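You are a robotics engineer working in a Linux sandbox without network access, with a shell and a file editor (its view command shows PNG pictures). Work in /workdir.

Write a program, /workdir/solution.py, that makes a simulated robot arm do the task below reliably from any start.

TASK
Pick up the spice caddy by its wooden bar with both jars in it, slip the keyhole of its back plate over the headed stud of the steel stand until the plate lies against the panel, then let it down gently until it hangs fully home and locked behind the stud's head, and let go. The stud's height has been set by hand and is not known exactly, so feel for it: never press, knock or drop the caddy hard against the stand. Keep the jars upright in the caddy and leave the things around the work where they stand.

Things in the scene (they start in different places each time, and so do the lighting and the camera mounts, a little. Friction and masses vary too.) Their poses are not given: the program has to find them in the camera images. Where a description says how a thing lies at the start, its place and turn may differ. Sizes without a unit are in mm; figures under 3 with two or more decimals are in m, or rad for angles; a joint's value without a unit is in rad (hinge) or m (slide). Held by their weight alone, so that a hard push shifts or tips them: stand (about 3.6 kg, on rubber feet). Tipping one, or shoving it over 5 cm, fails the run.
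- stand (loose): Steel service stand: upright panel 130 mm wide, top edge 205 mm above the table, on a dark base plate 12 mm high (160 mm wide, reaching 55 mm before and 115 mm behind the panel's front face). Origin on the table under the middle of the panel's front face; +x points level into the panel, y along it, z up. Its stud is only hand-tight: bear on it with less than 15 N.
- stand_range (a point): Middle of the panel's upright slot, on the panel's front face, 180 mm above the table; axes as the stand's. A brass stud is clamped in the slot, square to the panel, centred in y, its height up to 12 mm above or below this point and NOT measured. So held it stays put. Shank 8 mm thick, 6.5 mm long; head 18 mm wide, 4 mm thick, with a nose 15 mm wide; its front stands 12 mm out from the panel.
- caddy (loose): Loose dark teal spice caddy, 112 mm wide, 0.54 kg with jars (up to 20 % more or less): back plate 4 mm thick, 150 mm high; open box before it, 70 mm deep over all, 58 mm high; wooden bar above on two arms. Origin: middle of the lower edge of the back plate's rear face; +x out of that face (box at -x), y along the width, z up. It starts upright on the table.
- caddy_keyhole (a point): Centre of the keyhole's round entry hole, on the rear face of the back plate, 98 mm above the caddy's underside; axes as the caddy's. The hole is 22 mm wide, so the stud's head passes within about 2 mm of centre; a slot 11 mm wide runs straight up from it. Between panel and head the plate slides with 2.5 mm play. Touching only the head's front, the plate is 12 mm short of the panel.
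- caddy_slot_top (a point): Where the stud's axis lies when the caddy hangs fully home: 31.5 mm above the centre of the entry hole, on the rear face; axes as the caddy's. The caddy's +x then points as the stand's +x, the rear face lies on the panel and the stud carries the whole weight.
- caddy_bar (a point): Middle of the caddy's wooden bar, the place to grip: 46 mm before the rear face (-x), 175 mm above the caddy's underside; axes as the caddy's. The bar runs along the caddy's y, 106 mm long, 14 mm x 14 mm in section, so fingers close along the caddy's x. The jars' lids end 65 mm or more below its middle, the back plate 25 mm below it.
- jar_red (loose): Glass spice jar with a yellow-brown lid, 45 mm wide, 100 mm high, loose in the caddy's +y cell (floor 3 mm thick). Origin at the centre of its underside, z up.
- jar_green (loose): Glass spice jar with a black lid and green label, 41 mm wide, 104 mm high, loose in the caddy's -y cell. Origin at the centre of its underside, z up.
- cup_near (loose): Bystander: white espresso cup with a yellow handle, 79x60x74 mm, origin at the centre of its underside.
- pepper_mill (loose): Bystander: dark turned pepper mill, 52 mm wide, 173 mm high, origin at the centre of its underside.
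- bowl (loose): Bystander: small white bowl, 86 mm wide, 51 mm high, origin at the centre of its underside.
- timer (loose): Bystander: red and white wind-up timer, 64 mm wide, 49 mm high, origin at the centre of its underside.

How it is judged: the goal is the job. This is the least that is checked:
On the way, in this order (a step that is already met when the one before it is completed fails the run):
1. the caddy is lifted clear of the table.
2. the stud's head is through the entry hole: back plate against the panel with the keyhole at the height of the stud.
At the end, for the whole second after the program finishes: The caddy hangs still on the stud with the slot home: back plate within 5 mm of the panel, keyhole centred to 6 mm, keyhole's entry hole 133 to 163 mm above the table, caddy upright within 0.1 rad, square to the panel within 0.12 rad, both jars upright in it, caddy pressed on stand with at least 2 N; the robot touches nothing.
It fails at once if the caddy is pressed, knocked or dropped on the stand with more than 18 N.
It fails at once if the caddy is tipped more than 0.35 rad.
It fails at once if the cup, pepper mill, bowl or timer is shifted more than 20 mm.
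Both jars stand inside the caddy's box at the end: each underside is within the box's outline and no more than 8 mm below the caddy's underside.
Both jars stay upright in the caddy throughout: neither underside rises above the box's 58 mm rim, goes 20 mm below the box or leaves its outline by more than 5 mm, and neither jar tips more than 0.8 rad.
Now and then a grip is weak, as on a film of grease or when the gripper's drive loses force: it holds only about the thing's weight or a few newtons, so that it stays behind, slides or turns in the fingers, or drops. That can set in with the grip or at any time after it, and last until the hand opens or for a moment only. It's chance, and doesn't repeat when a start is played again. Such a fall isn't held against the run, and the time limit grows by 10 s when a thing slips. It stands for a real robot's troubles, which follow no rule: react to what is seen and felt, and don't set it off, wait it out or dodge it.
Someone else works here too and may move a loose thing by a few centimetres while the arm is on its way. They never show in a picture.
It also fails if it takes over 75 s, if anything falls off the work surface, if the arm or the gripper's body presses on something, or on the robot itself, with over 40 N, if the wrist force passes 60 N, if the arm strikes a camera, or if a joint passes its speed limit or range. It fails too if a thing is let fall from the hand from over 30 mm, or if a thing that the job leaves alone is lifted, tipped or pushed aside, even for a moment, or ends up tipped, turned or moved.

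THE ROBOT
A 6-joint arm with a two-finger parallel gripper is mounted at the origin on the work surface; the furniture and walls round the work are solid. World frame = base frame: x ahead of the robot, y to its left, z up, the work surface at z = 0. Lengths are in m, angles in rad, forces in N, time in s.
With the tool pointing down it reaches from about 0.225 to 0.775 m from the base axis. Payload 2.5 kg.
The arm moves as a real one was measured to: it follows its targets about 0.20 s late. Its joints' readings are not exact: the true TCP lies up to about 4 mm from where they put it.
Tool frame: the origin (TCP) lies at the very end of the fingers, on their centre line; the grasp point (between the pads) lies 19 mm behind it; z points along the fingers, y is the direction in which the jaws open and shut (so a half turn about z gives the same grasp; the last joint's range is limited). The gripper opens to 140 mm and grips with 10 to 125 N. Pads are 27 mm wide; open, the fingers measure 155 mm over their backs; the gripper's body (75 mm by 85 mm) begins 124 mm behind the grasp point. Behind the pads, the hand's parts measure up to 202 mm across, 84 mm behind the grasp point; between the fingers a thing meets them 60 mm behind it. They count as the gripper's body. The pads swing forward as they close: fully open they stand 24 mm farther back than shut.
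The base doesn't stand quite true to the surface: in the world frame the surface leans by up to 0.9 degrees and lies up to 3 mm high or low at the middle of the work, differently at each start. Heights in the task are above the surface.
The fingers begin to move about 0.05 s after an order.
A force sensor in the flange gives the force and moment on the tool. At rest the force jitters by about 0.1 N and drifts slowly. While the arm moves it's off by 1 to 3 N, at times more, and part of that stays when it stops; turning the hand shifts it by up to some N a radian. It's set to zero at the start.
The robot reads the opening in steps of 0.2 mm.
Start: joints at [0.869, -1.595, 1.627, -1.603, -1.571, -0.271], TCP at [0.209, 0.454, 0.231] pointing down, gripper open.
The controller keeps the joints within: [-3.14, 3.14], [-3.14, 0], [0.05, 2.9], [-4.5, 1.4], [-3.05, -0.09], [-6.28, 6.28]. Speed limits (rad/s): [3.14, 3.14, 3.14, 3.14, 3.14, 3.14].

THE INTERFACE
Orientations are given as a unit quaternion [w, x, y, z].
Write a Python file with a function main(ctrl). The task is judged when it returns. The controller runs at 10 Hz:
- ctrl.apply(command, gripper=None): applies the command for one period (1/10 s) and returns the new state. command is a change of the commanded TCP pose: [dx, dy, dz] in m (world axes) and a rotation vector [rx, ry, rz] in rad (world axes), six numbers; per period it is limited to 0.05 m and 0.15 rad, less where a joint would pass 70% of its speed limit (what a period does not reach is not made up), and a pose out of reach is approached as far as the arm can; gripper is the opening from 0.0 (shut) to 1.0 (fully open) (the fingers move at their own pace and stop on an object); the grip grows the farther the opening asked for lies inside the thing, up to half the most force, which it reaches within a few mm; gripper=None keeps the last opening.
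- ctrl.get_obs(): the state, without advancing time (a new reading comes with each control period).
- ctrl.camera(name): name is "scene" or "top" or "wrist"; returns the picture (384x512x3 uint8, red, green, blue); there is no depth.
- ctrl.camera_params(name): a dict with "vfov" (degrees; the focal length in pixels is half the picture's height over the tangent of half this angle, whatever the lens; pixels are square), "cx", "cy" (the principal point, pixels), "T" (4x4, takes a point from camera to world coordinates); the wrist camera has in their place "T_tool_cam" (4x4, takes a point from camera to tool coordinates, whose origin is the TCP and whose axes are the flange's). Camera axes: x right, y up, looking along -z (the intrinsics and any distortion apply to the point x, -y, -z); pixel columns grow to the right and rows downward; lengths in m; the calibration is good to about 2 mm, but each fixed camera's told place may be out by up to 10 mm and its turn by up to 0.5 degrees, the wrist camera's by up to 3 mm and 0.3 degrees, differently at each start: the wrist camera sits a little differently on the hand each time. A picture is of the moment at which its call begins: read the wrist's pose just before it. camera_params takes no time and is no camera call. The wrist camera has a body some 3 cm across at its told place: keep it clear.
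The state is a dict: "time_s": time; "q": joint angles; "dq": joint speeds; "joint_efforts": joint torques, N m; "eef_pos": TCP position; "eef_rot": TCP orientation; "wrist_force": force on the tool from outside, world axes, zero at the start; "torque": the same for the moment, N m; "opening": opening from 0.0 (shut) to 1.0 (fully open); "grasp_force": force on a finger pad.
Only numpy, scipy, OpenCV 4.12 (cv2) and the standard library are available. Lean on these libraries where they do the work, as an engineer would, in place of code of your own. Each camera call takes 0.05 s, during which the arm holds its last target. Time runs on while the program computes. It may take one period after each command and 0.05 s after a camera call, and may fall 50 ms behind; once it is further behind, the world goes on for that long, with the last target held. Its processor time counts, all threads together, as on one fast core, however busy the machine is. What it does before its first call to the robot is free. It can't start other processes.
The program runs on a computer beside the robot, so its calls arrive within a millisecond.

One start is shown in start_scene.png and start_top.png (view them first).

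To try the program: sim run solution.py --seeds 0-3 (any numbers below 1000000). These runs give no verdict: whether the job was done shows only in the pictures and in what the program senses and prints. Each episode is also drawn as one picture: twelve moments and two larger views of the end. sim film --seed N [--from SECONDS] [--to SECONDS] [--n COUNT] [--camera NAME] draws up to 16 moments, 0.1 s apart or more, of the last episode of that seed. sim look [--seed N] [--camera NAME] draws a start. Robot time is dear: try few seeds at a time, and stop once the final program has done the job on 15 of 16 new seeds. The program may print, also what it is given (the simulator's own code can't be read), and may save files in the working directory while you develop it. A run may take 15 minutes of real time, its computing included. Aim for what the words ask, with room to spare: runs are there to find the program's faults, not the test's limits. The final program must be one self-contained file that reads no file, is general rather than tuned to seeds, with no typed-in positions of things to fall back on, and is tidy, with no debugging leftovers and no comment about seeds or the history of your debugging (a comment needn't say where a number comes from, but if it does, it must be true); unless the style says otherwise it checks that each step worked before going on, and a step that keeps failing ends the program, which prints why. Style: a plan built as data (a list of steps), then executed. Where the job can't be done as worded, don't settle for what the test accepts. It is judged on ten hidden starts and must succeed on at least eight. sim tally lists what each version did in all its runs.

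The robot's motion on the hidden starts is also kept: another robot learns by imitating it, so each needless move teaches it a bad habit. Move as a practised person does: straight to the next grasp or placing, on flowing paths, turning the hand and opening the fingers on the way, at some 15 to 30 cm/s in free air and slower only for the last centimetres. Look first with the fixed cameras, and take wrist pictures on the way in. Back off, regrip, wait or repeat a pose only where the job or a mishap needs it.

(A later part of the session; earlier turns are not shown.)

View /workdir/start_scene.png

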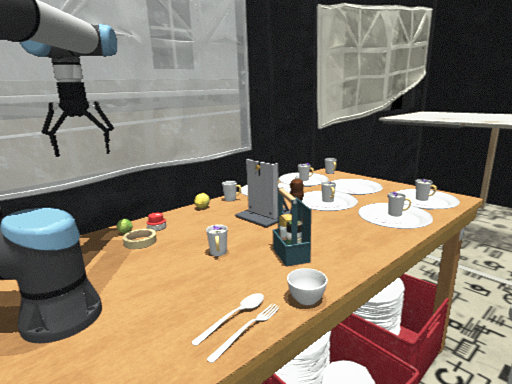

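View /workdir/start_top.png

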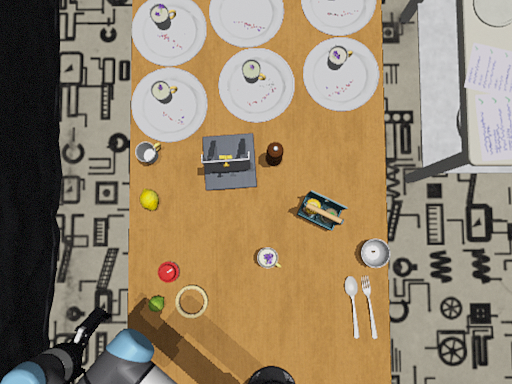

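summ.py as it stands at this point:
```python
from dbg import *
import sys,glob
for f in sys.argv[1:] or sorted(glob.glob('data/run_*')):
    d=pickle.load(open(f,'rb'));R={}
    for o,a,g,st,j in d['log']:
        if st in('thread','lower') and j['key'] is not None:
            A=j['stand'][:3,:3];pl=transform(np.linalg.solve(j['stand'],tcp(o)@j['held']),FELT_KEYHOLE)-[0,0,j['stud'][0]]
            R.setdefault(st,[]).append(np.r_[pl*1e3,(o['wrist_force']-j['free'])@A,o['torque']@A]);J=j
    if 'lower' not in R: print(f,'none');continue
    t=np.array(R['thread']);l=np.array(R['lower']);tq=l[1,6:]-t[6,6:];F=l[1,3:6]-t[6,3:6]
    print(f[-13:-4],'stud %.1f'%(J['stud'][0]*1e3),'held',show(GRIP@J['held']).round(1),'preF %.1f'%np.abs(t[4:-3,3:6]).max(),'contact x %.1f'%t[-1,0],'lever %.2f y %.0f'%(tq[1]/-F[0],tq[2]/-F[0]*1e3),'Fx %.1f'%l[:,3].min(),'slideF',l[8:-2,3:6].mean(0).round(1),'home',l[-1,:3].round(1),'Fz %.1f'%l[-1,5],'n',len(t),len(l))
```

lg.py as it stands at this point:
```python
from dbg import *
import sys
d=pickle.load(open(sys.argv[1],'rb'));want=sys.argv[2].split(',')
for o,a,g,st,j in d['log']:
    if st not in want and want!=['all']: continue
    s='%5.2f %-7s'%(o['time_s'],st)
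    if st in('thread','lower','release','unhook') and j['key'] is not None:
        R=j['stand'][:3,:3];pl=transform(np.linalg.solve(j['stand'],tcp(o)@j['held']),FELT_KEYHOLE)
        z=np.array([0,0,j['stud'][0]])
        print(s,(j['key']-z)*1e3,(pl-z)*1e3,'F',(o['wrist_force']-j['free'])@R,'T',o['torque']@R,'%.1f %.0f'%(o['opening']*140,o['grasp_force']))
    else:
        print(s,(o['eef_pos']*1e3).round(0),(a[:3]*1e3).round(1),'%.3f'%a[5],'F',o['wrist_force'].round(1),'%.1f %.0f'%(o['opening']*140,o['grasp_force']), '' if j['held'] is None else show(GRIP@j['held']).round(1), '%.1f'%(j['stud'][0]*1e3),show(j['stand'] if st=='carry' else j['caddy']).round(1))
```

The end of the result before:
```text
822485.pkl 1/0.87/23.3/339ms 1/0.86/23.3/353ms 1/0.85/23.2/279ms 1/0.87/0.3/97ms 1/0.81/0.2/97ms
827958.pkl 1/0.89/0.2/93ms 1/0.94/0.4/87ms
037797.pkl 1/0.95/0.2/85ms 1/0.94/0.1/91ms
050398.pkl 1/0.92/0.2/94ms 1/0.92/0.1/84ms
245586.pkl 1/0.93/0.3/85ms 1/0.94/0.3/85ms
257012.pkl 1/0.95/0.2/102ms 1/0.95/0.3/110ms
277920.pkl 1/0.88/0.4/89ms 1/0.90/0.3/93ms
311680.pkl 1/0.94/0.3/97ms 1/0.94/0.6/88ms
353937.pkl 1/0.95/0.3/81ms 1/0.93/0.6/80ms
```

```bash
cd /workdir && mv data/run_* old/; sim run dev.py --seeds 301,305 | grep -v drawn; python3 summ.py; for f in data/run_*; do python3 lg.py $f all | awk '$1>6.2 && $1<10.8' | cut -c1-150; echo; done
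```

```text
seed 301: ran (16.4 s)
  peaks (forces smoothed over 0.04 s; joint_speed as a share of its limit): {'wrist_N': 7.15, 'joint_speed': 0.46}; upsets: ['stand was moved 23 mm at 7.8 s']
  printed:
    8.3 s, thread: the stand has been moved
    15.1 s: the caddy hangs home on the stud.
    data/run_220996363.pkl
seed 305: ran (15.5 s, 0.05 s of it while the program computed)
  peaks (forces smoothed over 0.04 s; joint_speed as a share of its limit): {'wrist_N': 7.69, 'joint_speed': 0.32}; upsets: ['stand was moved 32 mm at 6.4 s']
  printed:
    14.2 s: the caddy hangs home on the stud.
    data/run_220996173.pkl
2 run
220996173 stud 183.4 held [ 0.3 -0.  -0.6  0.1  0.1 -0.1] preF 0.7 contact x 0.4 lever 0.43 y -55 Fx -3.5 slideF [-0.8 -0.1  0.4] home [  0.1   0.1 -30.9] Fz 5.9 n 26 21
220996363 stud 176.9 held [-1.3 -0.8 -1.3 -0.   0.2 -0.2] preF 0.5 contact x 0.2 lever 0.33 y -44 Fx -3.1 slideF [0.  0.2 0.5] home [  0.1   0.1 -30.2] Fz 6.0 n 30 20
 6.35 carry   [ 343. -202.  257.] [12.4 -2.4 -2.3] 0.001 F [-0.1  0.5 -4.7] 11.5 61 [ 0.3 -0.  -0.6  0.1  0.1 -0.1] 183.8 [ 478.1 -205.1   -7.8    0.6
 6.50 carry   [ 355. -208.  254.] [ 8.  -0.3 -1.4] 0.001 F [ 0.5  0.6 -4.7] 11.5 61 [ 0.3 -0.  -0.6  0.1  0.1 -0.1] 183.4 [ 478.  -204.9   -7.7    0.7
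 6.70 carry   [ 366. -209.  252.] [-6.5 17.7  0.1] 0.000 F [ 1.9 -0.6 -5.1] 11.5 61 [ 0.3 -0.  -0.6  0.1  0.1 -0.1] 183.4 [ 464.7 -175.3   -6.8    0.6
 6.85 carry   [ 364. -198.  252.] [-2.1  7.  -0. ] 0.000 F [ 1.   1.  -4.3] 11.5 61 [ 0.3 -0.  -0.6  0.1  0.1 -0.1] 183.4 [ 464.6 -175.3   -6.8    0.6
 7.00 carry   [ 362. -189.  252.] [ 5.5  2.9 -0.8] 0.000 F [ 0.3  0.6 -5.1] 11.5 61 [ 0.3 -0.  -0.6  0.1  0.1 -0.1] 183.4 [ 464.6 -175.2   -6.8    0.7
 7.15 carry   [ 364. -185.  251.] [ 5.8  1.2 -1.3] -0.000 F [ 0.1  0.9 -4.8] 11.5 61 [ 0.3 -0.  -0.6  0.1  0.1 -0.1] 183.4 [ 464.7 -175.3   -6.7    0.
 7.30 carry   [ 369. -182.  250.] [ 5.6  0.5 -1.7] -0.000 F [ 0.   1.2 -5.1] 11.5 61 [ 0.3 -0.  -0.6  0.1  0.1 -0.1] 183.4 [ 464.7 -175.3   -6.5    0.
 7.45 carry   [ 375. -181.  249.] [ 5.2  0.3 -2.2] 0.000 F [ 0.7  1.3 -4.8] 11.5 61 [ 0.3 -0.  -0.6  0.1  0.1 -0.1] 183.4 [ 464.7 -175.2   -6.7    0.7
 7.60 carry   [ 380. -181.  247.] [ 4.8  0.2 -2.6] 0.000 F [ 0.6  1.1 -4.6] 11.5 61 [ 0.3 -0.  -0.6  0.1  0.1 -0.1] 183.4 [ 464.8 -175.2   -6.9    0.7
 7.75 carry   [ 385. -181.  244.] [ 4.4  0.1 -2.7] 0.000 F [ 0.6  1.  -4.4] 11.5 61 [ 0.3 -0.  -0.6  0.1  0.1 -0.1] 183.4 [ 464.8 -175.2   -7.2    0.7
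 7.90 carry   [ 389. -180.  242.] [ 3.5  0.1 -2.3] 0.000 F [ 0.6  1.  -4.5] 11.5 61 [ 0.3 -0.  -0.6  0.1  0.1 -0.1] 183.4 [ 464.7 -175.2   -7.2    0.7
 8.05 carry   [ 393. -180.  239.] [ 2.5  0.  -1.5] -0.000 F [ 0.9  0.7 -4.6] 11.5 61 [ 0.3 -0.  -0.6  0.1  0.1 -0.1] 183.4 [ 464.7 -175.2   -7.3    0.
 8.15 thread  [-18.   0.   0.] [-21.28   0.29   1.38] F [-0.08  0.31 -0.63] T [-0.03  0.01  0.02] 11.5 61
 8.25 thread  [-17.   0.   0.] [-19.62   0.26   0.59] F [-0.22  0.03  0.05] T [-0.03  0.01  0.02] 11.5 61
 8.35 thread  [-16.   0.   0.] [-18.29   0.23   0.31] F [0.03 0.18 0.27] T [-0.03  0.03  0.02] 11.5 61
 8.45 thread  [-15.   0.   0.] [-17.22   0.25   0.14] F [0.15 0.16 0.  ] T [-0.03  0.02  0.02] 11.5 61
 8.60 thread  [-14.72   0.     0.  ] [-15.83   0.22   0.11] F [-0.22 -0.11  0.09] T [-0.02  0.02  0.01] 11.5 61
 8.70 thread  [-13.92   0.     0.  ] [-15.32   0.25   0.07] F [-0.33 -0.04  0.16] T [-0.04  0.03  0.02] 11.5 61
 8.80 thread  [-13.12   0.     0.  ] [-14.72   0.24   0.11] F [-0.37 -0.3   0.4 ] T [-0.03  0.03  0.02] 11.5 61
 8.90 thread  [-12.32   0.     0.  ] [-14.     0.25   0.11] F [-0.38  0.   -0.08] T [-0.03  0.03  0.03] 11.5 61
 9.05 thread  [-11.52   0.     0.  ] [-12.96   0.22   0.11] F [-0.71 -0.2   0.12] T [-0.02  0.04  0.03] 11.5 61
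 9.15 thread  [-10.72   0.     0.  ] [-12.34   0.24   0.09] F [-0.4   0.05 -0.1 ] T [-0.03  0.03  0.02] 11.5 61
 9.25 thread  [-9.92  0.    0.  ] [-11.58   0.24   0.11] F [-0.64 -0.03 -0.  ] T [-0.03  0.04  0.02] 11.5 61
 9.35 thread  [-9.12  0.    0.  ] [-10.82   0.25   0.08] F [-0.43 -0.17 -0.14] T [-0.04  0.03  0.02] 11.5 61
 9.50 thread  [-8.32  0.    0.  ] [-9.79  0.23  0.09] F [-0.25 -0.2  -0.07] T [-0.03  0.03  0.01] 11.5 61
 9.60 thread  [-7.52  0.    0.  ] [-9.15  0.26  0.09] F [-0.13 -0.38  0.28] T [-0.04  0.04  0.03] 11.5 61
 9.70 thread  [-6.72  0.    0.  ] [-8.41  0.23  0.1 ] F [-0.16  0.07  0.22] T [-0.02  0.04  0.02] 11.5 61
 9.80 thread  [-5.92  0.    0.  ] [-7.62  0.26  0.09] F [-0.13  0.03 -0.2 ] T [-0.03  0.03  0.02] 11.5 61
 9.95 thread  [-5.12  0.    0.  ] [-6.59  0.2   0.1 ] F [-0.06 -0.13 -0.5 ] T [-0.02  0.03  0.02] 11.5 61
10.05 thread  [-4.32  0.    0.  ] [-5.93  0.23  0.11] F [-0.14 -0.28  0.02] T [-0.03  0.04  0.01] 11.5 61
10.15 thread  [-3.52  0.    0.  ] [-5.22  0.22  0.12] F [-0.39 -0.48  0.06] T [-0.03  0.03  0.01] 11.5 61
10.25 thread  [-2.72  0.    0.  ] [-4.42  0.22  0.09] F [-0.5  -0.4   0.17] T [-0.03  0.03  0.  ] 11.5 61
10.40 thread  [-1.92  0.    0.  ] [-3.4   0.21  0.11] F [-0.33 -0.11  0.35] T [-0.02  0.03  0.01] 11.5 61
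10.50 thread  [-1.12  0.    0.  ] [-2.76  0.21  0.08] F [-0.37  0.06  0.08] T [-0.02  0.03  0.01] 11.5 61
10.60 thread  [-0.32  0.    0.  ] [-2.01  0.21  0.09] F [-0.13  0.18  0.27] T [-0.03  0.04  0.01] 11.5 61
10.70 thread  [0.48 0.   0.  ] [-1.24  0.23  0.09] F [-0.38 -0.08  0.04] T [-0.03  0.04  0.01] 11.5 61

 6.25 carry   [ 547. -185.  253.] [13.3 -9.  -0.7] -0.001 F [ 0.2 -1.5 -5.3] 11.5 61 [-1.1 -0.1 -0.8  0.1  0.  -0.2] 177.4 [ 691.  -175.3   -4.4    0.
 6.40 carry   [ 557. -199.  252.] [14.9 -0.5 -1.2] -0.000 F [-0.2 -1.5 -5.4] 11.5 61 [-1.1 -0.2 -0.8  0.1  0.  -0.2] 177.4 [ 690.9 -175.1   -4.2    0.
 6.55 carry   [ 571. -203.  251.] [ 9.3  1.8 -0.8] -0.000 F [ 0.7 -1.2 -6.1] 11.5 61 [-1.1 -0.2 -0.8  0.1  0.  -0.2] 177.4 [ 690.8 -175.1   -4.2    0.
 6.70 carry   [ 582. -203.  250.] [ 6.9  1.8 -0.6] -0.000 F [ 1.1 -1.7 -5.6] 11.5 61 [-1.1 -0.3 -0.8  0.1  0.  -0.2] 177.4 [ 690.8 -175.1   -4.2    0.
 6.85 carry   [ 590. -202.  250.] [ 6.4  1.7 -0.8] 0.000 F [ 1.  -1.7 -5.5] 11.5 61 [-1.1 -0.3 -0.9  0.1  0.  -0.2] 177.4 [ 690.5 -175.    -4.1    0.3
 7.00 carry   [ 597. -200.  249.] [ 6.   1.5 -1.4] 0.000 F [ 0.3 -1.2 -5.8] 11.5 61 [-1.1 -0.3 -0.9  0.1  0.  -0.2] 177.3 [ 690.5 -175.1   -4.2    0.3
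 7.15 carry   [ 603. -199.  248.] [ 5.5  1.4 -1.9] -0.000 F [ 0.5 -0.7 -5.6] 11.5 61 [-1.1 -0.3 -0.9  0.1  0.  -0.2] 177.3 [ 690.5 -175.    -4.3    0.
 7.30 carry   [ 609. -197.  246.] [ 5.1  1.4 -2.2] 0.000 F [ 0.8 -1.2 -5.6] 11.5 61 [-1.2 -0.4 -1.   0.1  0.1 -0.2] 177.3 [ 690.5 -174.9   -4.3    0.3
 7.45 carry   [ 614. -196.  244.] [ 4.6  1.2 -2.6] -0.000 F [ 1.  -1.7 -5.6] 11.5 61 [-1.2 -0.5 -1.1  0.   0.1 -0.2] 177.2 [ 690.6 -174.9   -4.5    0.
 7.60 carry   [ 619. -195.  241.] [ 4.2  1.1 -2.7] -0.000 F [ 1.1 -1.5 -5.2] 11.5 61 [-1.2 -0.6 -1.2  0.   0.1 -0.2] 177.2 [ 690.6 -174.9   -4.6    0.
 7.75 carry   [ 623. -193.  239.] [ 3.4  0.9 -2.2] -0.000 F [ 1.1 -1.3 -5.1] 11.5 61 [-1.3 -0.7 -1.2 -0.   0.1 -0.2] 177.2 [ 690.6 -174.9   -4.7    0.
 7.90 carry   [ 627. -192.  237.] [ 2.2  0.6 -1.5] -0.000 F [ 0.9 -1.3 -5.7] 11.5 61 [-1.3 -0.8 -1.3 -0.   0.2 -0.2] 177.2 [ 690.6 -174.9   -4.8    0.
 8.00 thread  [-18.   0.   0.] [-21.21   0.23   0.96] F [ 0.46 -0.21 -0.03] T [-0.03  0.01  0.04] 11.5 61
 8.10 thread  [-17.   0.   0.] [-19.59   0.28   0.22] F [-0.42  0.16  0.09] T [-0.03  0.02  0.04] 11.5 61
 8.20 thread  [-16.   0.   0.] [-18.28   0.26  -0.01] F [ 0.13 -0.11 -0.29] T [-0.05  0.01  0.04] 11.5 61
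 8.30 thread  [-15.   0.   0.] [-17.24   0.25  -0.18] F [ 0.1  -0.07  0.23] T [-0.04  0.02  0.04] 11.5 61
 8.45 line_up [ 634. -190.  234.] [ 1.9  1.3 -0. ] 0.000 F [ 0.8 -1.4 -5.6] 11.5 61 [-1.3 -0.8 -1.3 -0.   0.2 -0.2] 177.2 [ 673.4 -179.6   76.3    0.4
 8.60 line_up [ 636. -189.  234.] [ 4.4  3.1 -0.1] 0.000 F [ 0.9 -1.8 -5.8] 11.5 61 [-1.3 -0.8 -1.3 -0.   0.2 -0.2] 177.2 [ 674.8 -179.1   76.2    0.4
 8.75 line_up [ 639. -187.  234.] [ 4.1  2.9 -0.3] 0.000 F [ 0.9 -1.4 -5.6] 11.5 61 [-1.3 -0.8 -1.3 -0.   0.2 -0.2] 176.9 [ 676.6 -178.1   76.2    0.4
 8.90 line_up [ 643. -184.  234.] [ 3.9  2.8 -0.4] -0.001 F [ 1.1 -1.2 -5.8] 11.5 61 [-1.3 -0.8 -1.3 -0.   0.2 -0.2] 176.9 [ 680.  -175.7   76.1    0.
 9.05 line_up [ 647. -182.  233.] [ 1.2  0.7 -0.1] 0.000 F [ 1.1 -1.3 -5.7] 11.5 61 [-1.3 -0.8 -1.3 -0.   0.2 -0.2] 176.9 [ 684.1 -172.9   75.9    0.4
 9.15 thread  [-18.   0.   0.] [-20.76  -0.29  -0.13] F [-0.3  -0.08  0.54] T [-0.01  0.01  0.06] 11.5 61
 9.25 thread  [-17.   0.   0.] [-19.43   0.04  -0.24] F [-0.28 -0.02  0.  ] T [-0.01  0.03  0.06] 11.5 61
 9.35 thread  [-16.   0.   0.] [-18.24   0.2   -0.22] F [ 0.07 -0.2  -0.3 ] T [-0.02  0.03  0.06] 11.5 61
 9.45 thread  [-15.   0.   0.] [-17.16   0.25  -0.22] F [ 0.05 -0.21 -0.17] T [-0.03  0.02  0.06] 11.5 61
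 9.60 thread  [-14.66   0.     0.  ] [-15.87   0.23  -0.21] F [ 0.03  0.08 -0.21] T [-0.02  0.02  0.05] 11.5 61
 9.70 thread  [-13.86   0.     0.  ] [-15.28   0.28  -0.18] F [-0.13  0.21  0.09] T [-0.02  0.05  0.06] 11.5 61
 9.80 thread  [-13.06   0.     0.  ] [-14.71   0.24  -0.24] F [ 0.02  0.09 -0.08] T [-0.03  0.05  0.05] 11.5 61
 9.90 thread  [-12.26   0.     0.  ] [-13.99   0.23  -0.23] F [-0.01  0.1  -0.03] T [-0.04  0.03  0.06] 11.5 61
10.05 thread  [-11.49   0.     0.  ] [-12.95   0.24  -0.23] F [-0.1  -0.04 -0.08] T [-0.03  0.04  0.06] 11.5 61
10.15 thread  [-10.69   0.     0.  ] [-12.35   0.26  -0.24] F [-0.31  0.14 -0.06] T [-0.04  0.03  0.05] 11.5 61
10.25 thread  [-9.89  0.    0.  ] [-11.61   0.28  -0.25] F [-0.01  0.21 -0.25] T [-0.04  0.03  0.05] 11.5 61
10.35 thread  [-9.11  0.    0.  ] [-10.82   0.24  -0.22] F [0.06 0.5  0.07] T [-0.04  0.03  0.05] 11.5 61
10.50 thread  [-8.32  0.    0.  ] [-9.79  0.26 -0.23] F [-0.33  0.39  0.08] T [-0.04  0.03  0.05] 11.5 61
10.60 thread  [-7.52  0.    0.  ] [-9.17  0.25 -0.25] F [-0.04  0.33  0.18] T [-0.03  0.05  0.05] 11.5 61
10.70 thread  [-6.72  0.    0.  ] [-8.45  0.27 -0.24] F [-0.2  -0.07 -0.08] T [-0.05  0.04  0.06] 11.5 61
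```

```bash
cd /workdir && awk 'length>120' solution.py | wc -l; md5sum solution.py; sim run solution.py --seeds 400-407
```

```text
0
d9cebd67eb2a23e67c32b1522d366110  solution.py
seed 400: ran (15.15 s)
  peaks (forces smoothed over 0.04 s; joint_speed as a share of its limit): {'wrist_N': 7.2, 'joint_speed': 0.36}
  printed:
    13.8 s: the caddy hangs home on the stud.
seed 401: ran (16.2 s)
  peaks (forces smoothed over 0.04 s; joint_speed as a share of its limit): {'wrist_N': 6.56, 'joint_speed': 0.49}
  printed:
    14.8 s: the caddy hangs home on the stud.
seed 402: ran (15.05 s)
  peaks (forces smoothed over 0.04 s; joint_speed as a share of its limit): {'wrist_N': 7.49, 'joint_speed': 0.4}; upsets: ['stand was moved 20 mm at 5.6 s']
  printed:
    13.7 s: the caddy hangs home on the stud.
seed 403: ran (15.35 s)
  peaks (forces smoothed over 0.04 s; joint_speed as a share of its limit): {'wrist_N': 7.22, 'joint_speed': 0.51}
  printed:
    14.0 s: the caddy hangs home on the stud.
seed 404: ran (19.2 s)
  peaks (forces smoothed over 0.04 s; joint_speed as a share of its limit): {'wrist_N': 9.24, 'joint_speed': 0.35}
  printed:
    5.0 s, carry: the caddy is slipping in the fingers
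    5.2 s, set down: the bar left the fingers
    17.9 s: the caddy hangs home on the stud.
seed 405: ran (15.6 s)
  peaks (forces smoothed over 0.04 s; joint_speed as a share of its limit): {'wrist_N': 7.25, 'joint_speed': 0.4}
  printed:
    14.2 s: the caddy hangs home on the stud.
seed 406: ran (16.35 s)
  peaks (forces smoothed over 0.04 s; joint_speed as a share of its limit): {'wrist_N': 6.96, 'joint_speed': 0.46}
  printed:
    15.0 s: the caddy hangs home on the stud.
seed 407: ran (16.35 s)
  peaks (forces smoothed over 0.04 s; joint_speed as a share of its limit): {'wrist_N': 7.12, 'joint_speed': 0.32}
  printed:
    15.0 s: the caddy hangs home on the stud.
seed 400 drawn, picture: /workdir/pics/film_79_400.png
seed 401 drawn, picture: /workdir/pics/film_79_401.png
seed 402 drawn, picture: /workdir/pics/film_79_402.png
seed 403 drawn, picture: /workdir/pics/film_79_403.png
seed 404 drawn, picture: /workdir/pics/film_79_404.png
seed 405 drawn, picture: /workdir/pics/film_79_405.png
seed 406 drawn, picture: /workdir/pics/film_79_406.png
seed 407 drawn, picture: /workdir/pics/film_79_407.png
8 run
```

View /workdir/pics/film_79_404.png

```bash
cd /workdir && sim film --seed 404 --from 4.4 --to 6.0 --n 16 --camera scene; sim run solution.py --seeds 408-415
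```

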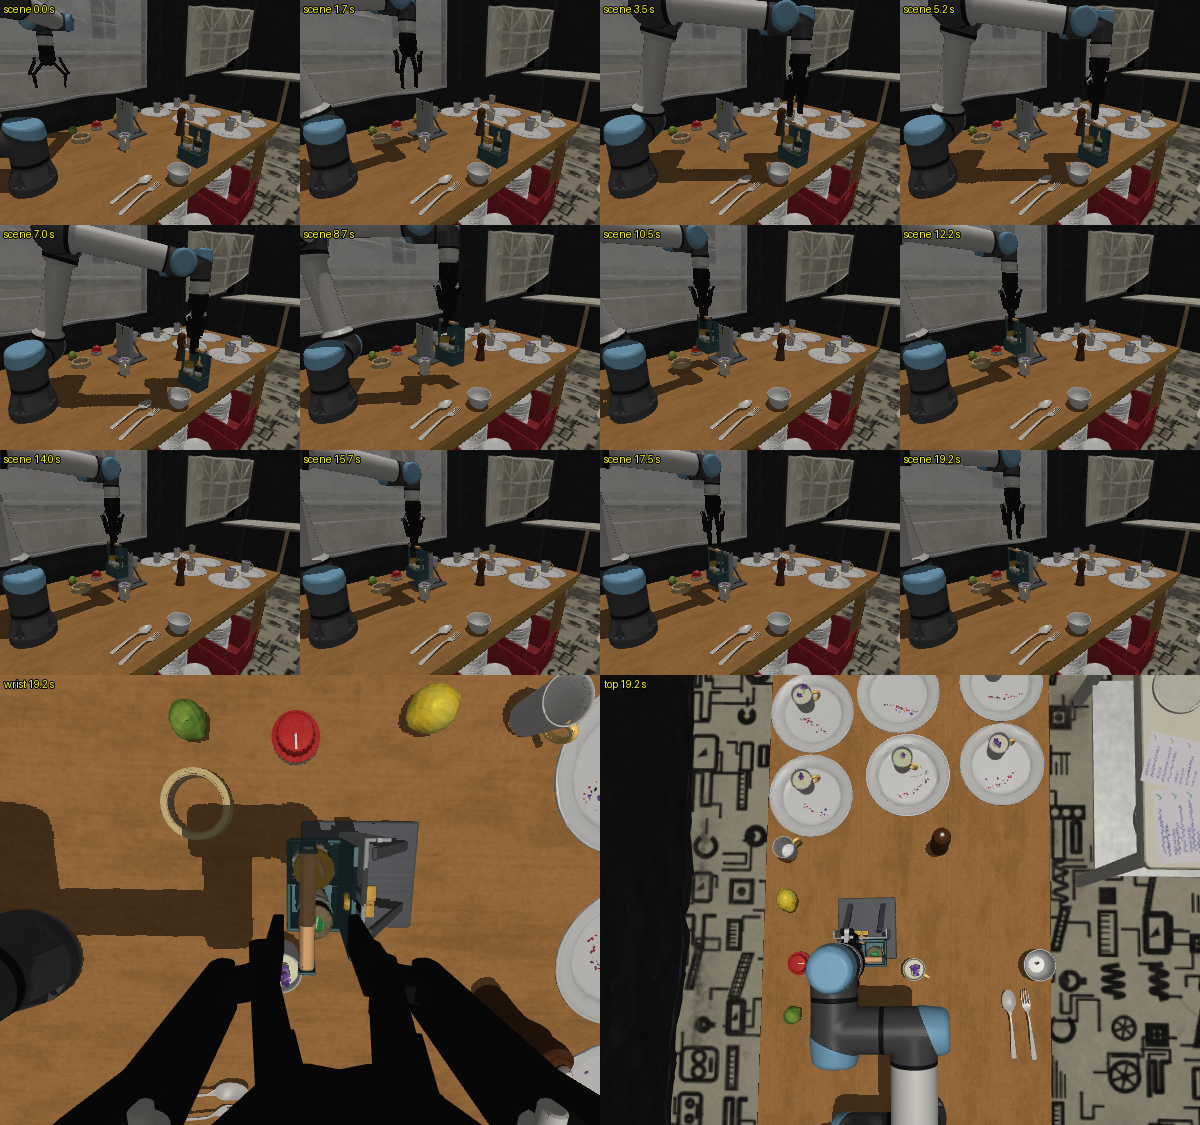

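```text
picture: /workdir/pics/part_2_404.png
seed 408: ran (17.2 s, 0.1 s of it while the program computed)
  peaks (forces smoothed over 0.04 s; joint_speed as a share of its limit): {'wrist_N': 6.54, 'joint_speed': 0.38}; upsets: ['stand was moved 26 mm at 8.0 s']
  printed:
    15.8 s: the caddy hangs home on the stud.
seed 409: ran (18.45 s)
  peaks (forces smoothed over 0.04 s; joint_speed as a share of its limit): {'wrist_N': 8.46, 'joint_speed': 0.52}
  printed:
    4.3 s, carry: the grip lost its force
    5.8 s, carry: the bar left the fingers
    17.1 s: the caddy hangs home on the stud.
seed 410: ran (16.6 s)
  peaks (forces smoothed over 0.04 s; joint_speed as a share of its limit): {'wrist_N': 7.39, 'joint_speed': 0.33}
  printed:
    15.2 s: the caddy hangs home on the stud.
seed 411: ran (15.3 s)
  peaks (forces smoothed over 0.04 s; joint_speed as a share of its limit): {'wrist_N': 6.85, 'joint_speed': 0.49}
  printed:
    13.9 s: the caddy hangs home on the stud.
seed 412: ran (15.95 s)
  peaks (forces smoothed over 0.04 s; joint_speed as a share of its limit): {'wrist_N': 7.16, 'joint_speed': 0.25}
  printed:
    14.6 s: the caddy hangs home on the stud.
seed 413: ran (16.45 s)
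  peaks (forces smoothed over 0.04 s; joint_speed as a share of its limit): {'wrist_N': 6.06, 'joint_speed': 0.26}
  printed:
    15.1 s: the caddy hangs home on the stud.
seed 414: ran (15.5 s)
  peaks (forces smoothed over 0.04 s; joint_speed as a share of its limit): {'wrist_N': 7.38, 'joint_speed': 0.32}
  printed:
    14.2 s: the caddy hangs home on the stud.
seed 415: ran (16.4 s)
  peaks (forces smoothed over 0.04 s; joint_speed as a share of its limit): {'wrist_N': 6.06, 'joint_speed': 0.43}
  printed:
    15.1 s: the caddy hangs home on the stud.
seed 408 drawn, picture: /workdir/pics/film_87_408.png
seed 409 drawn, picture: /workdir/pics/film_87_409.png
seed 410 drawn, picture: /workdir/pics/film_87_410.png
seed 411 drawn, picture: /workdir/pics/film_87_411.png
seed 412 drawn, picture: /workdir/pics/film_87_412.png
seed 413 drawn, picture: /workdir/pics/film_87_413.png
seed 414 drawn, picture: /workdir/pics/film_87_414.png
seed 415 drawn, picture: /workdir/pics/film_87_415.png
8 run
```

```bash
cd /workdir && python3 - <<'E'
import cv2,glob,numpy as np
t=[]
for s in range(400,416):
    im=cv2.imread(sorted(glob.glob(f'pics/film_*_{s}.png'))[-1]);c=im[780:1030,210:470].copy()
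    c=cv2.resize((255*(c/255)**.7).astype(np.uint8),None,fx=1.6,fy=1.6);cv2.putText(c,str(s),(5,22),0,.7,(0,255,255),2);t.append(c)
cv2.imwrite('m.png',np.vstack([np.hstack(t[i:i+4]) for i in range(0,16,4)]))
E
sim tally | tail -9; md5sum solution.py; grep -n "print\|open(\|pickle\|seed" solution.py; wc -l solution.py
```

View /workdir/m.png

View /workdir/pics/film_87_409.png

```text
version 13, dev.py: 1 runs, on seeds 7; peak wrist force 11 N, highest fall 2 mm, largest shift of a thing to be left alone 0 mm
version 14, dev.py: 8 runs, on seeds 20-27; peak wrist force 8 N, highest fall 0 mm, largest shift of a thing to be left alone 0 mm
version 15, dev.py: 2 runs, on seeds 24,27; peak wrist force 10 N, highest fall 1 mm, largest shift of a thing to be left alone 0 mm
version 16, solution.py: 4 runs, on seeds 100-103; peak wrist force 7 N, highest fall 0 mm, largest shift of a thing to be left alone 0 mm
version 17, cap1.py: 1 runs, on seeds 100; peak wrist force 0 N, highest fall 0 mm, largest shift of a thing to be left alone 0 mm
version 18, dev.py: 7 runs, on seeds 100,224,234,243,261,301,305; peak wrist force 17 N, highest fall 3 mm, largest shift of a thing to be left alone 0 mm
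version 19, solution.py: 8 runs, on seeds 300-307; peak wrist force 17 N, highest fall 3 mm, largest shift of a thing to be left alone 0 mm
version 20, dev.py: 2 runs, on seeds 301,305; peak wrist force 8 N, highest fall 0 mm, largest shift of a thing to be left alone 0 mm
version 21, solution.py as it stands: 16 runs, on seeds 400-415; peak wrist force 9 N, highest fall 1 mm, largest shift of a thing to be left alone 0 mm
d9cebd67eb2a23e67c32b1522d366110  solution.py
1058:            print(f"{job.arm.time:.1f} s, {step.name}: {mishap}")
1061:                print(f"Giving up: '{step.name}' keeps failing.")
1064:    print(f"{job.arm.time:.1f} s: the caddy hangs home on the stud.")
1064 solution.py
```

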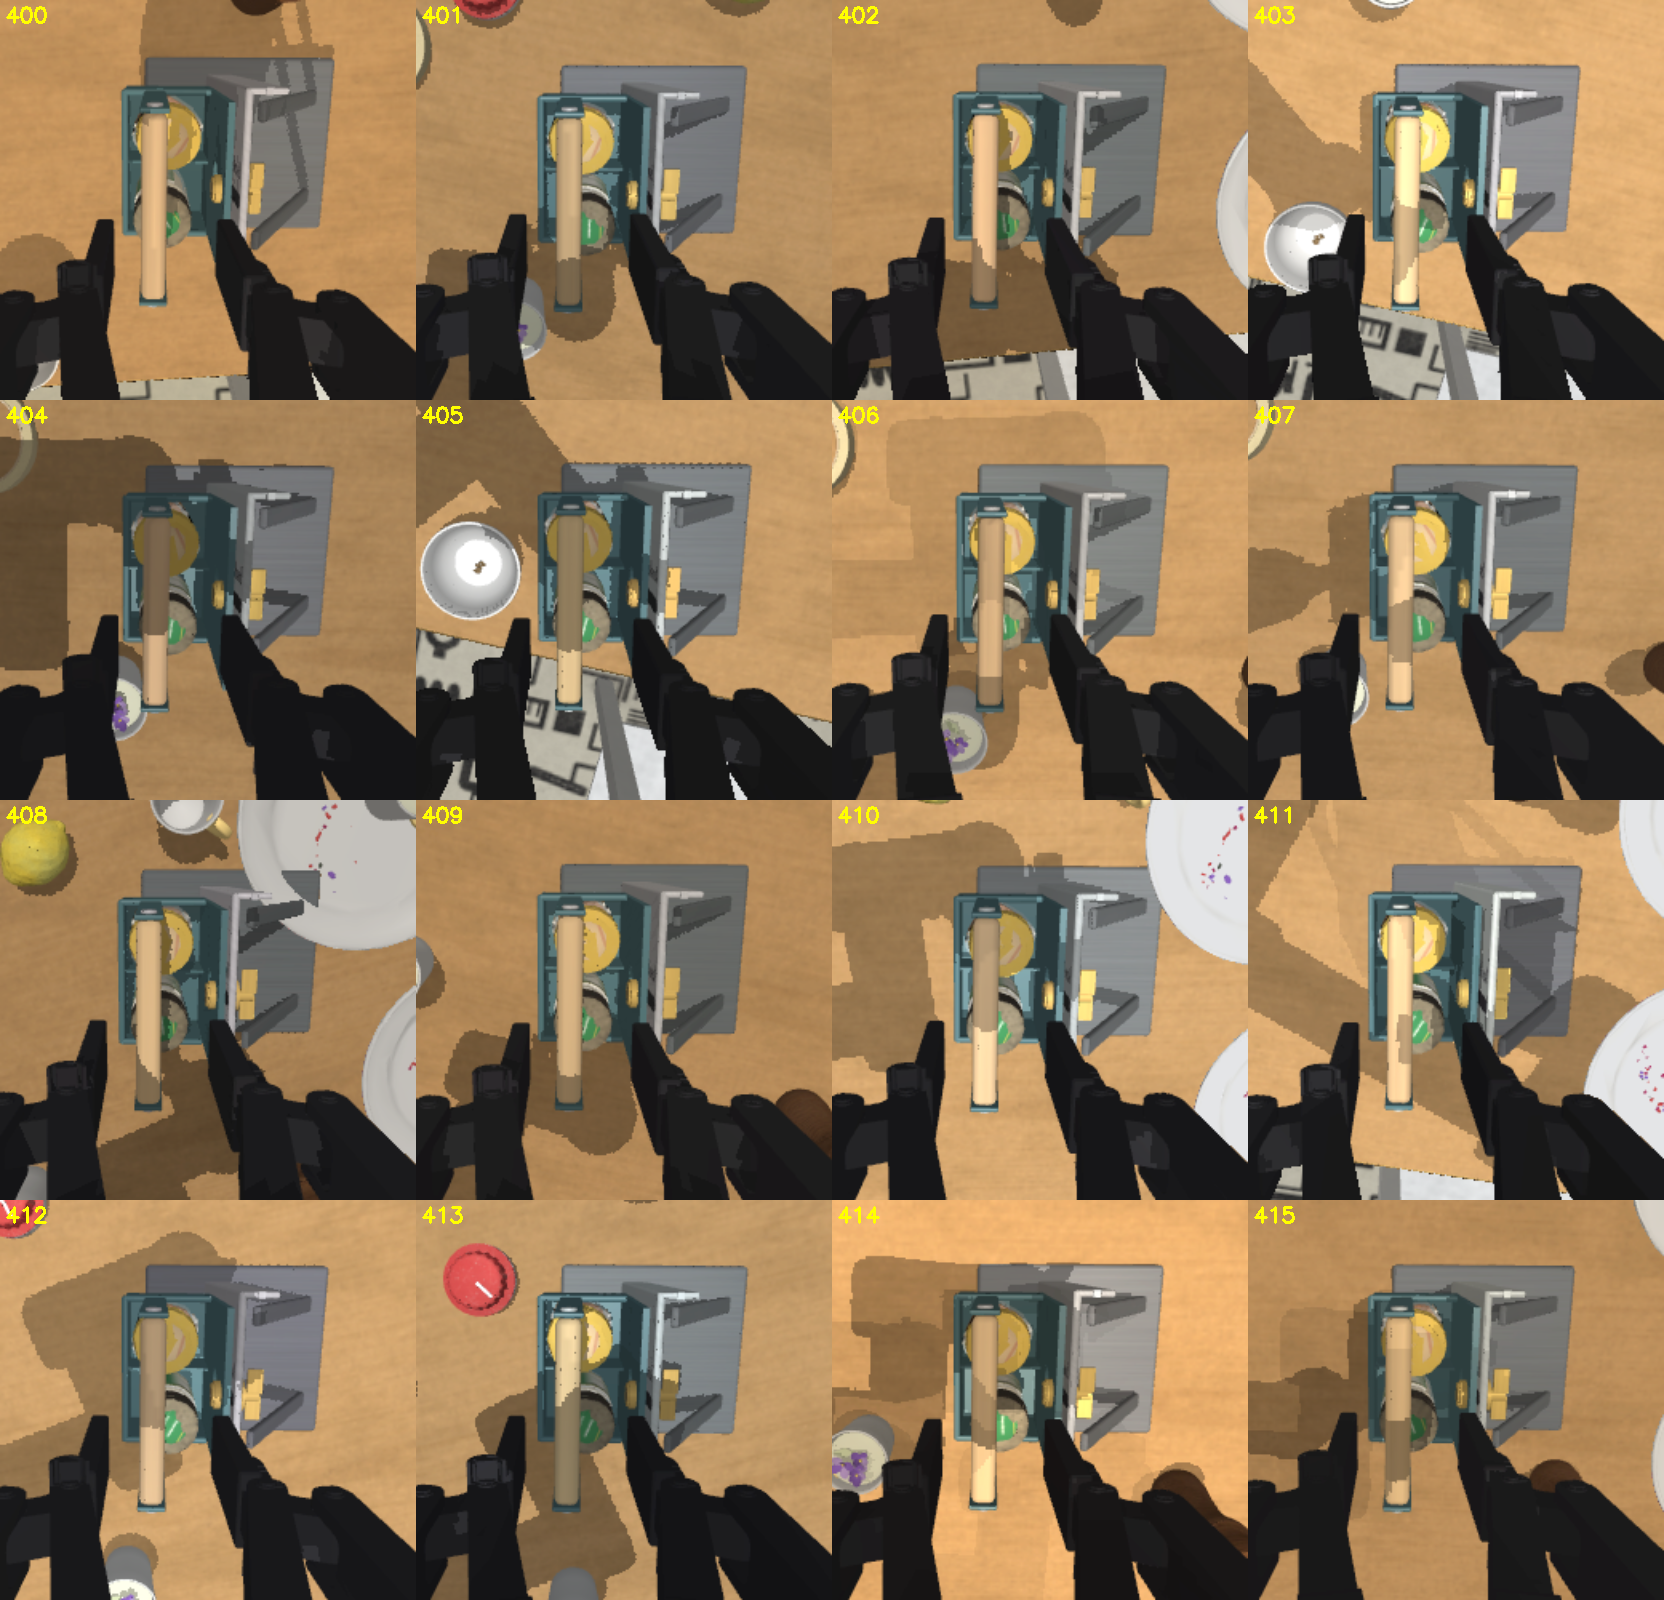

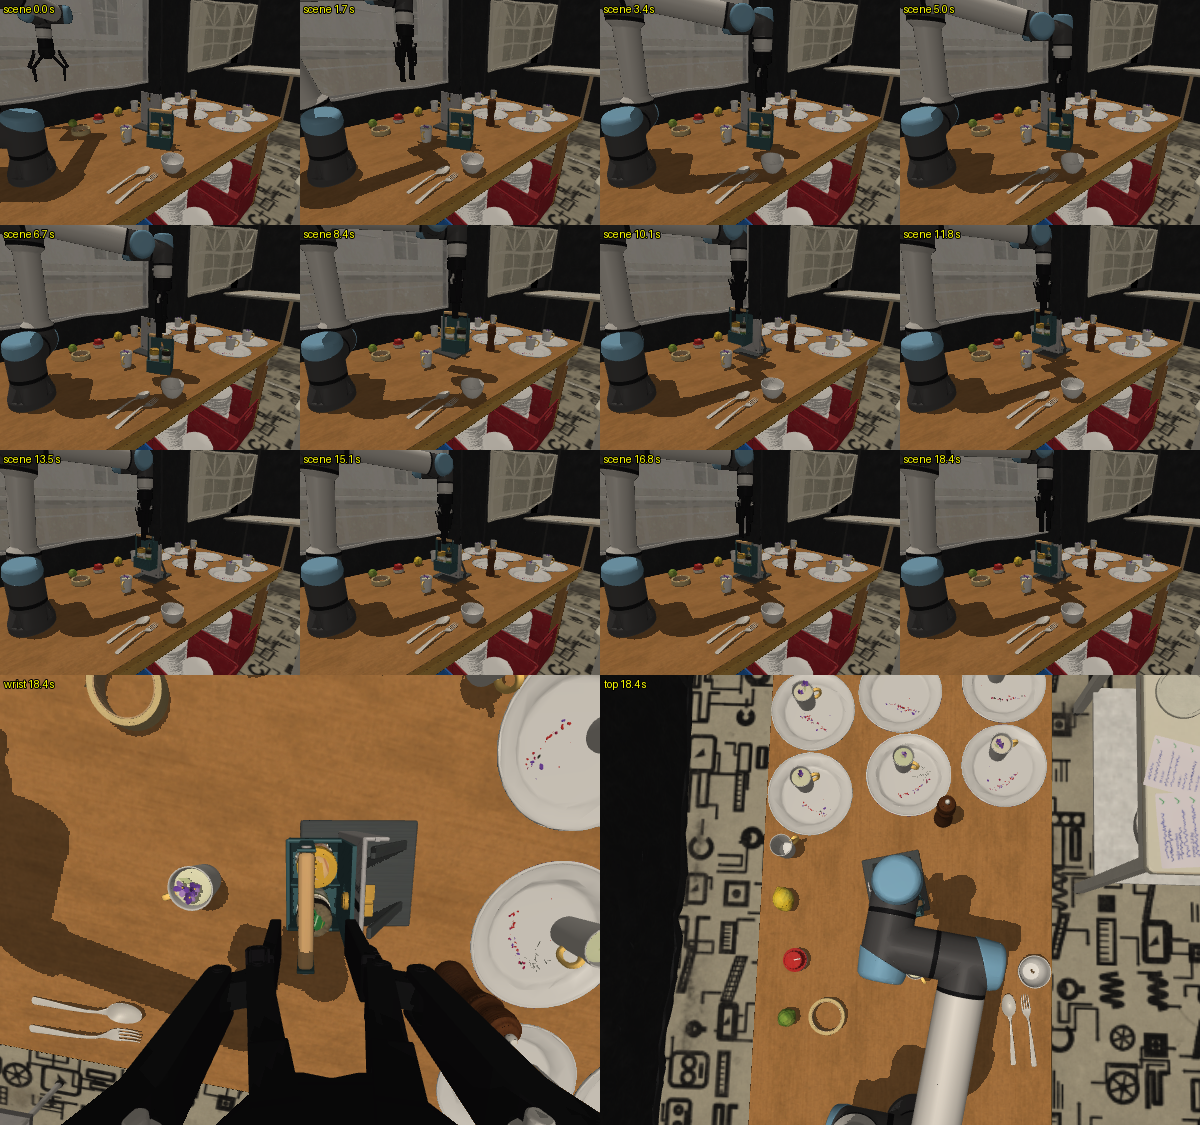

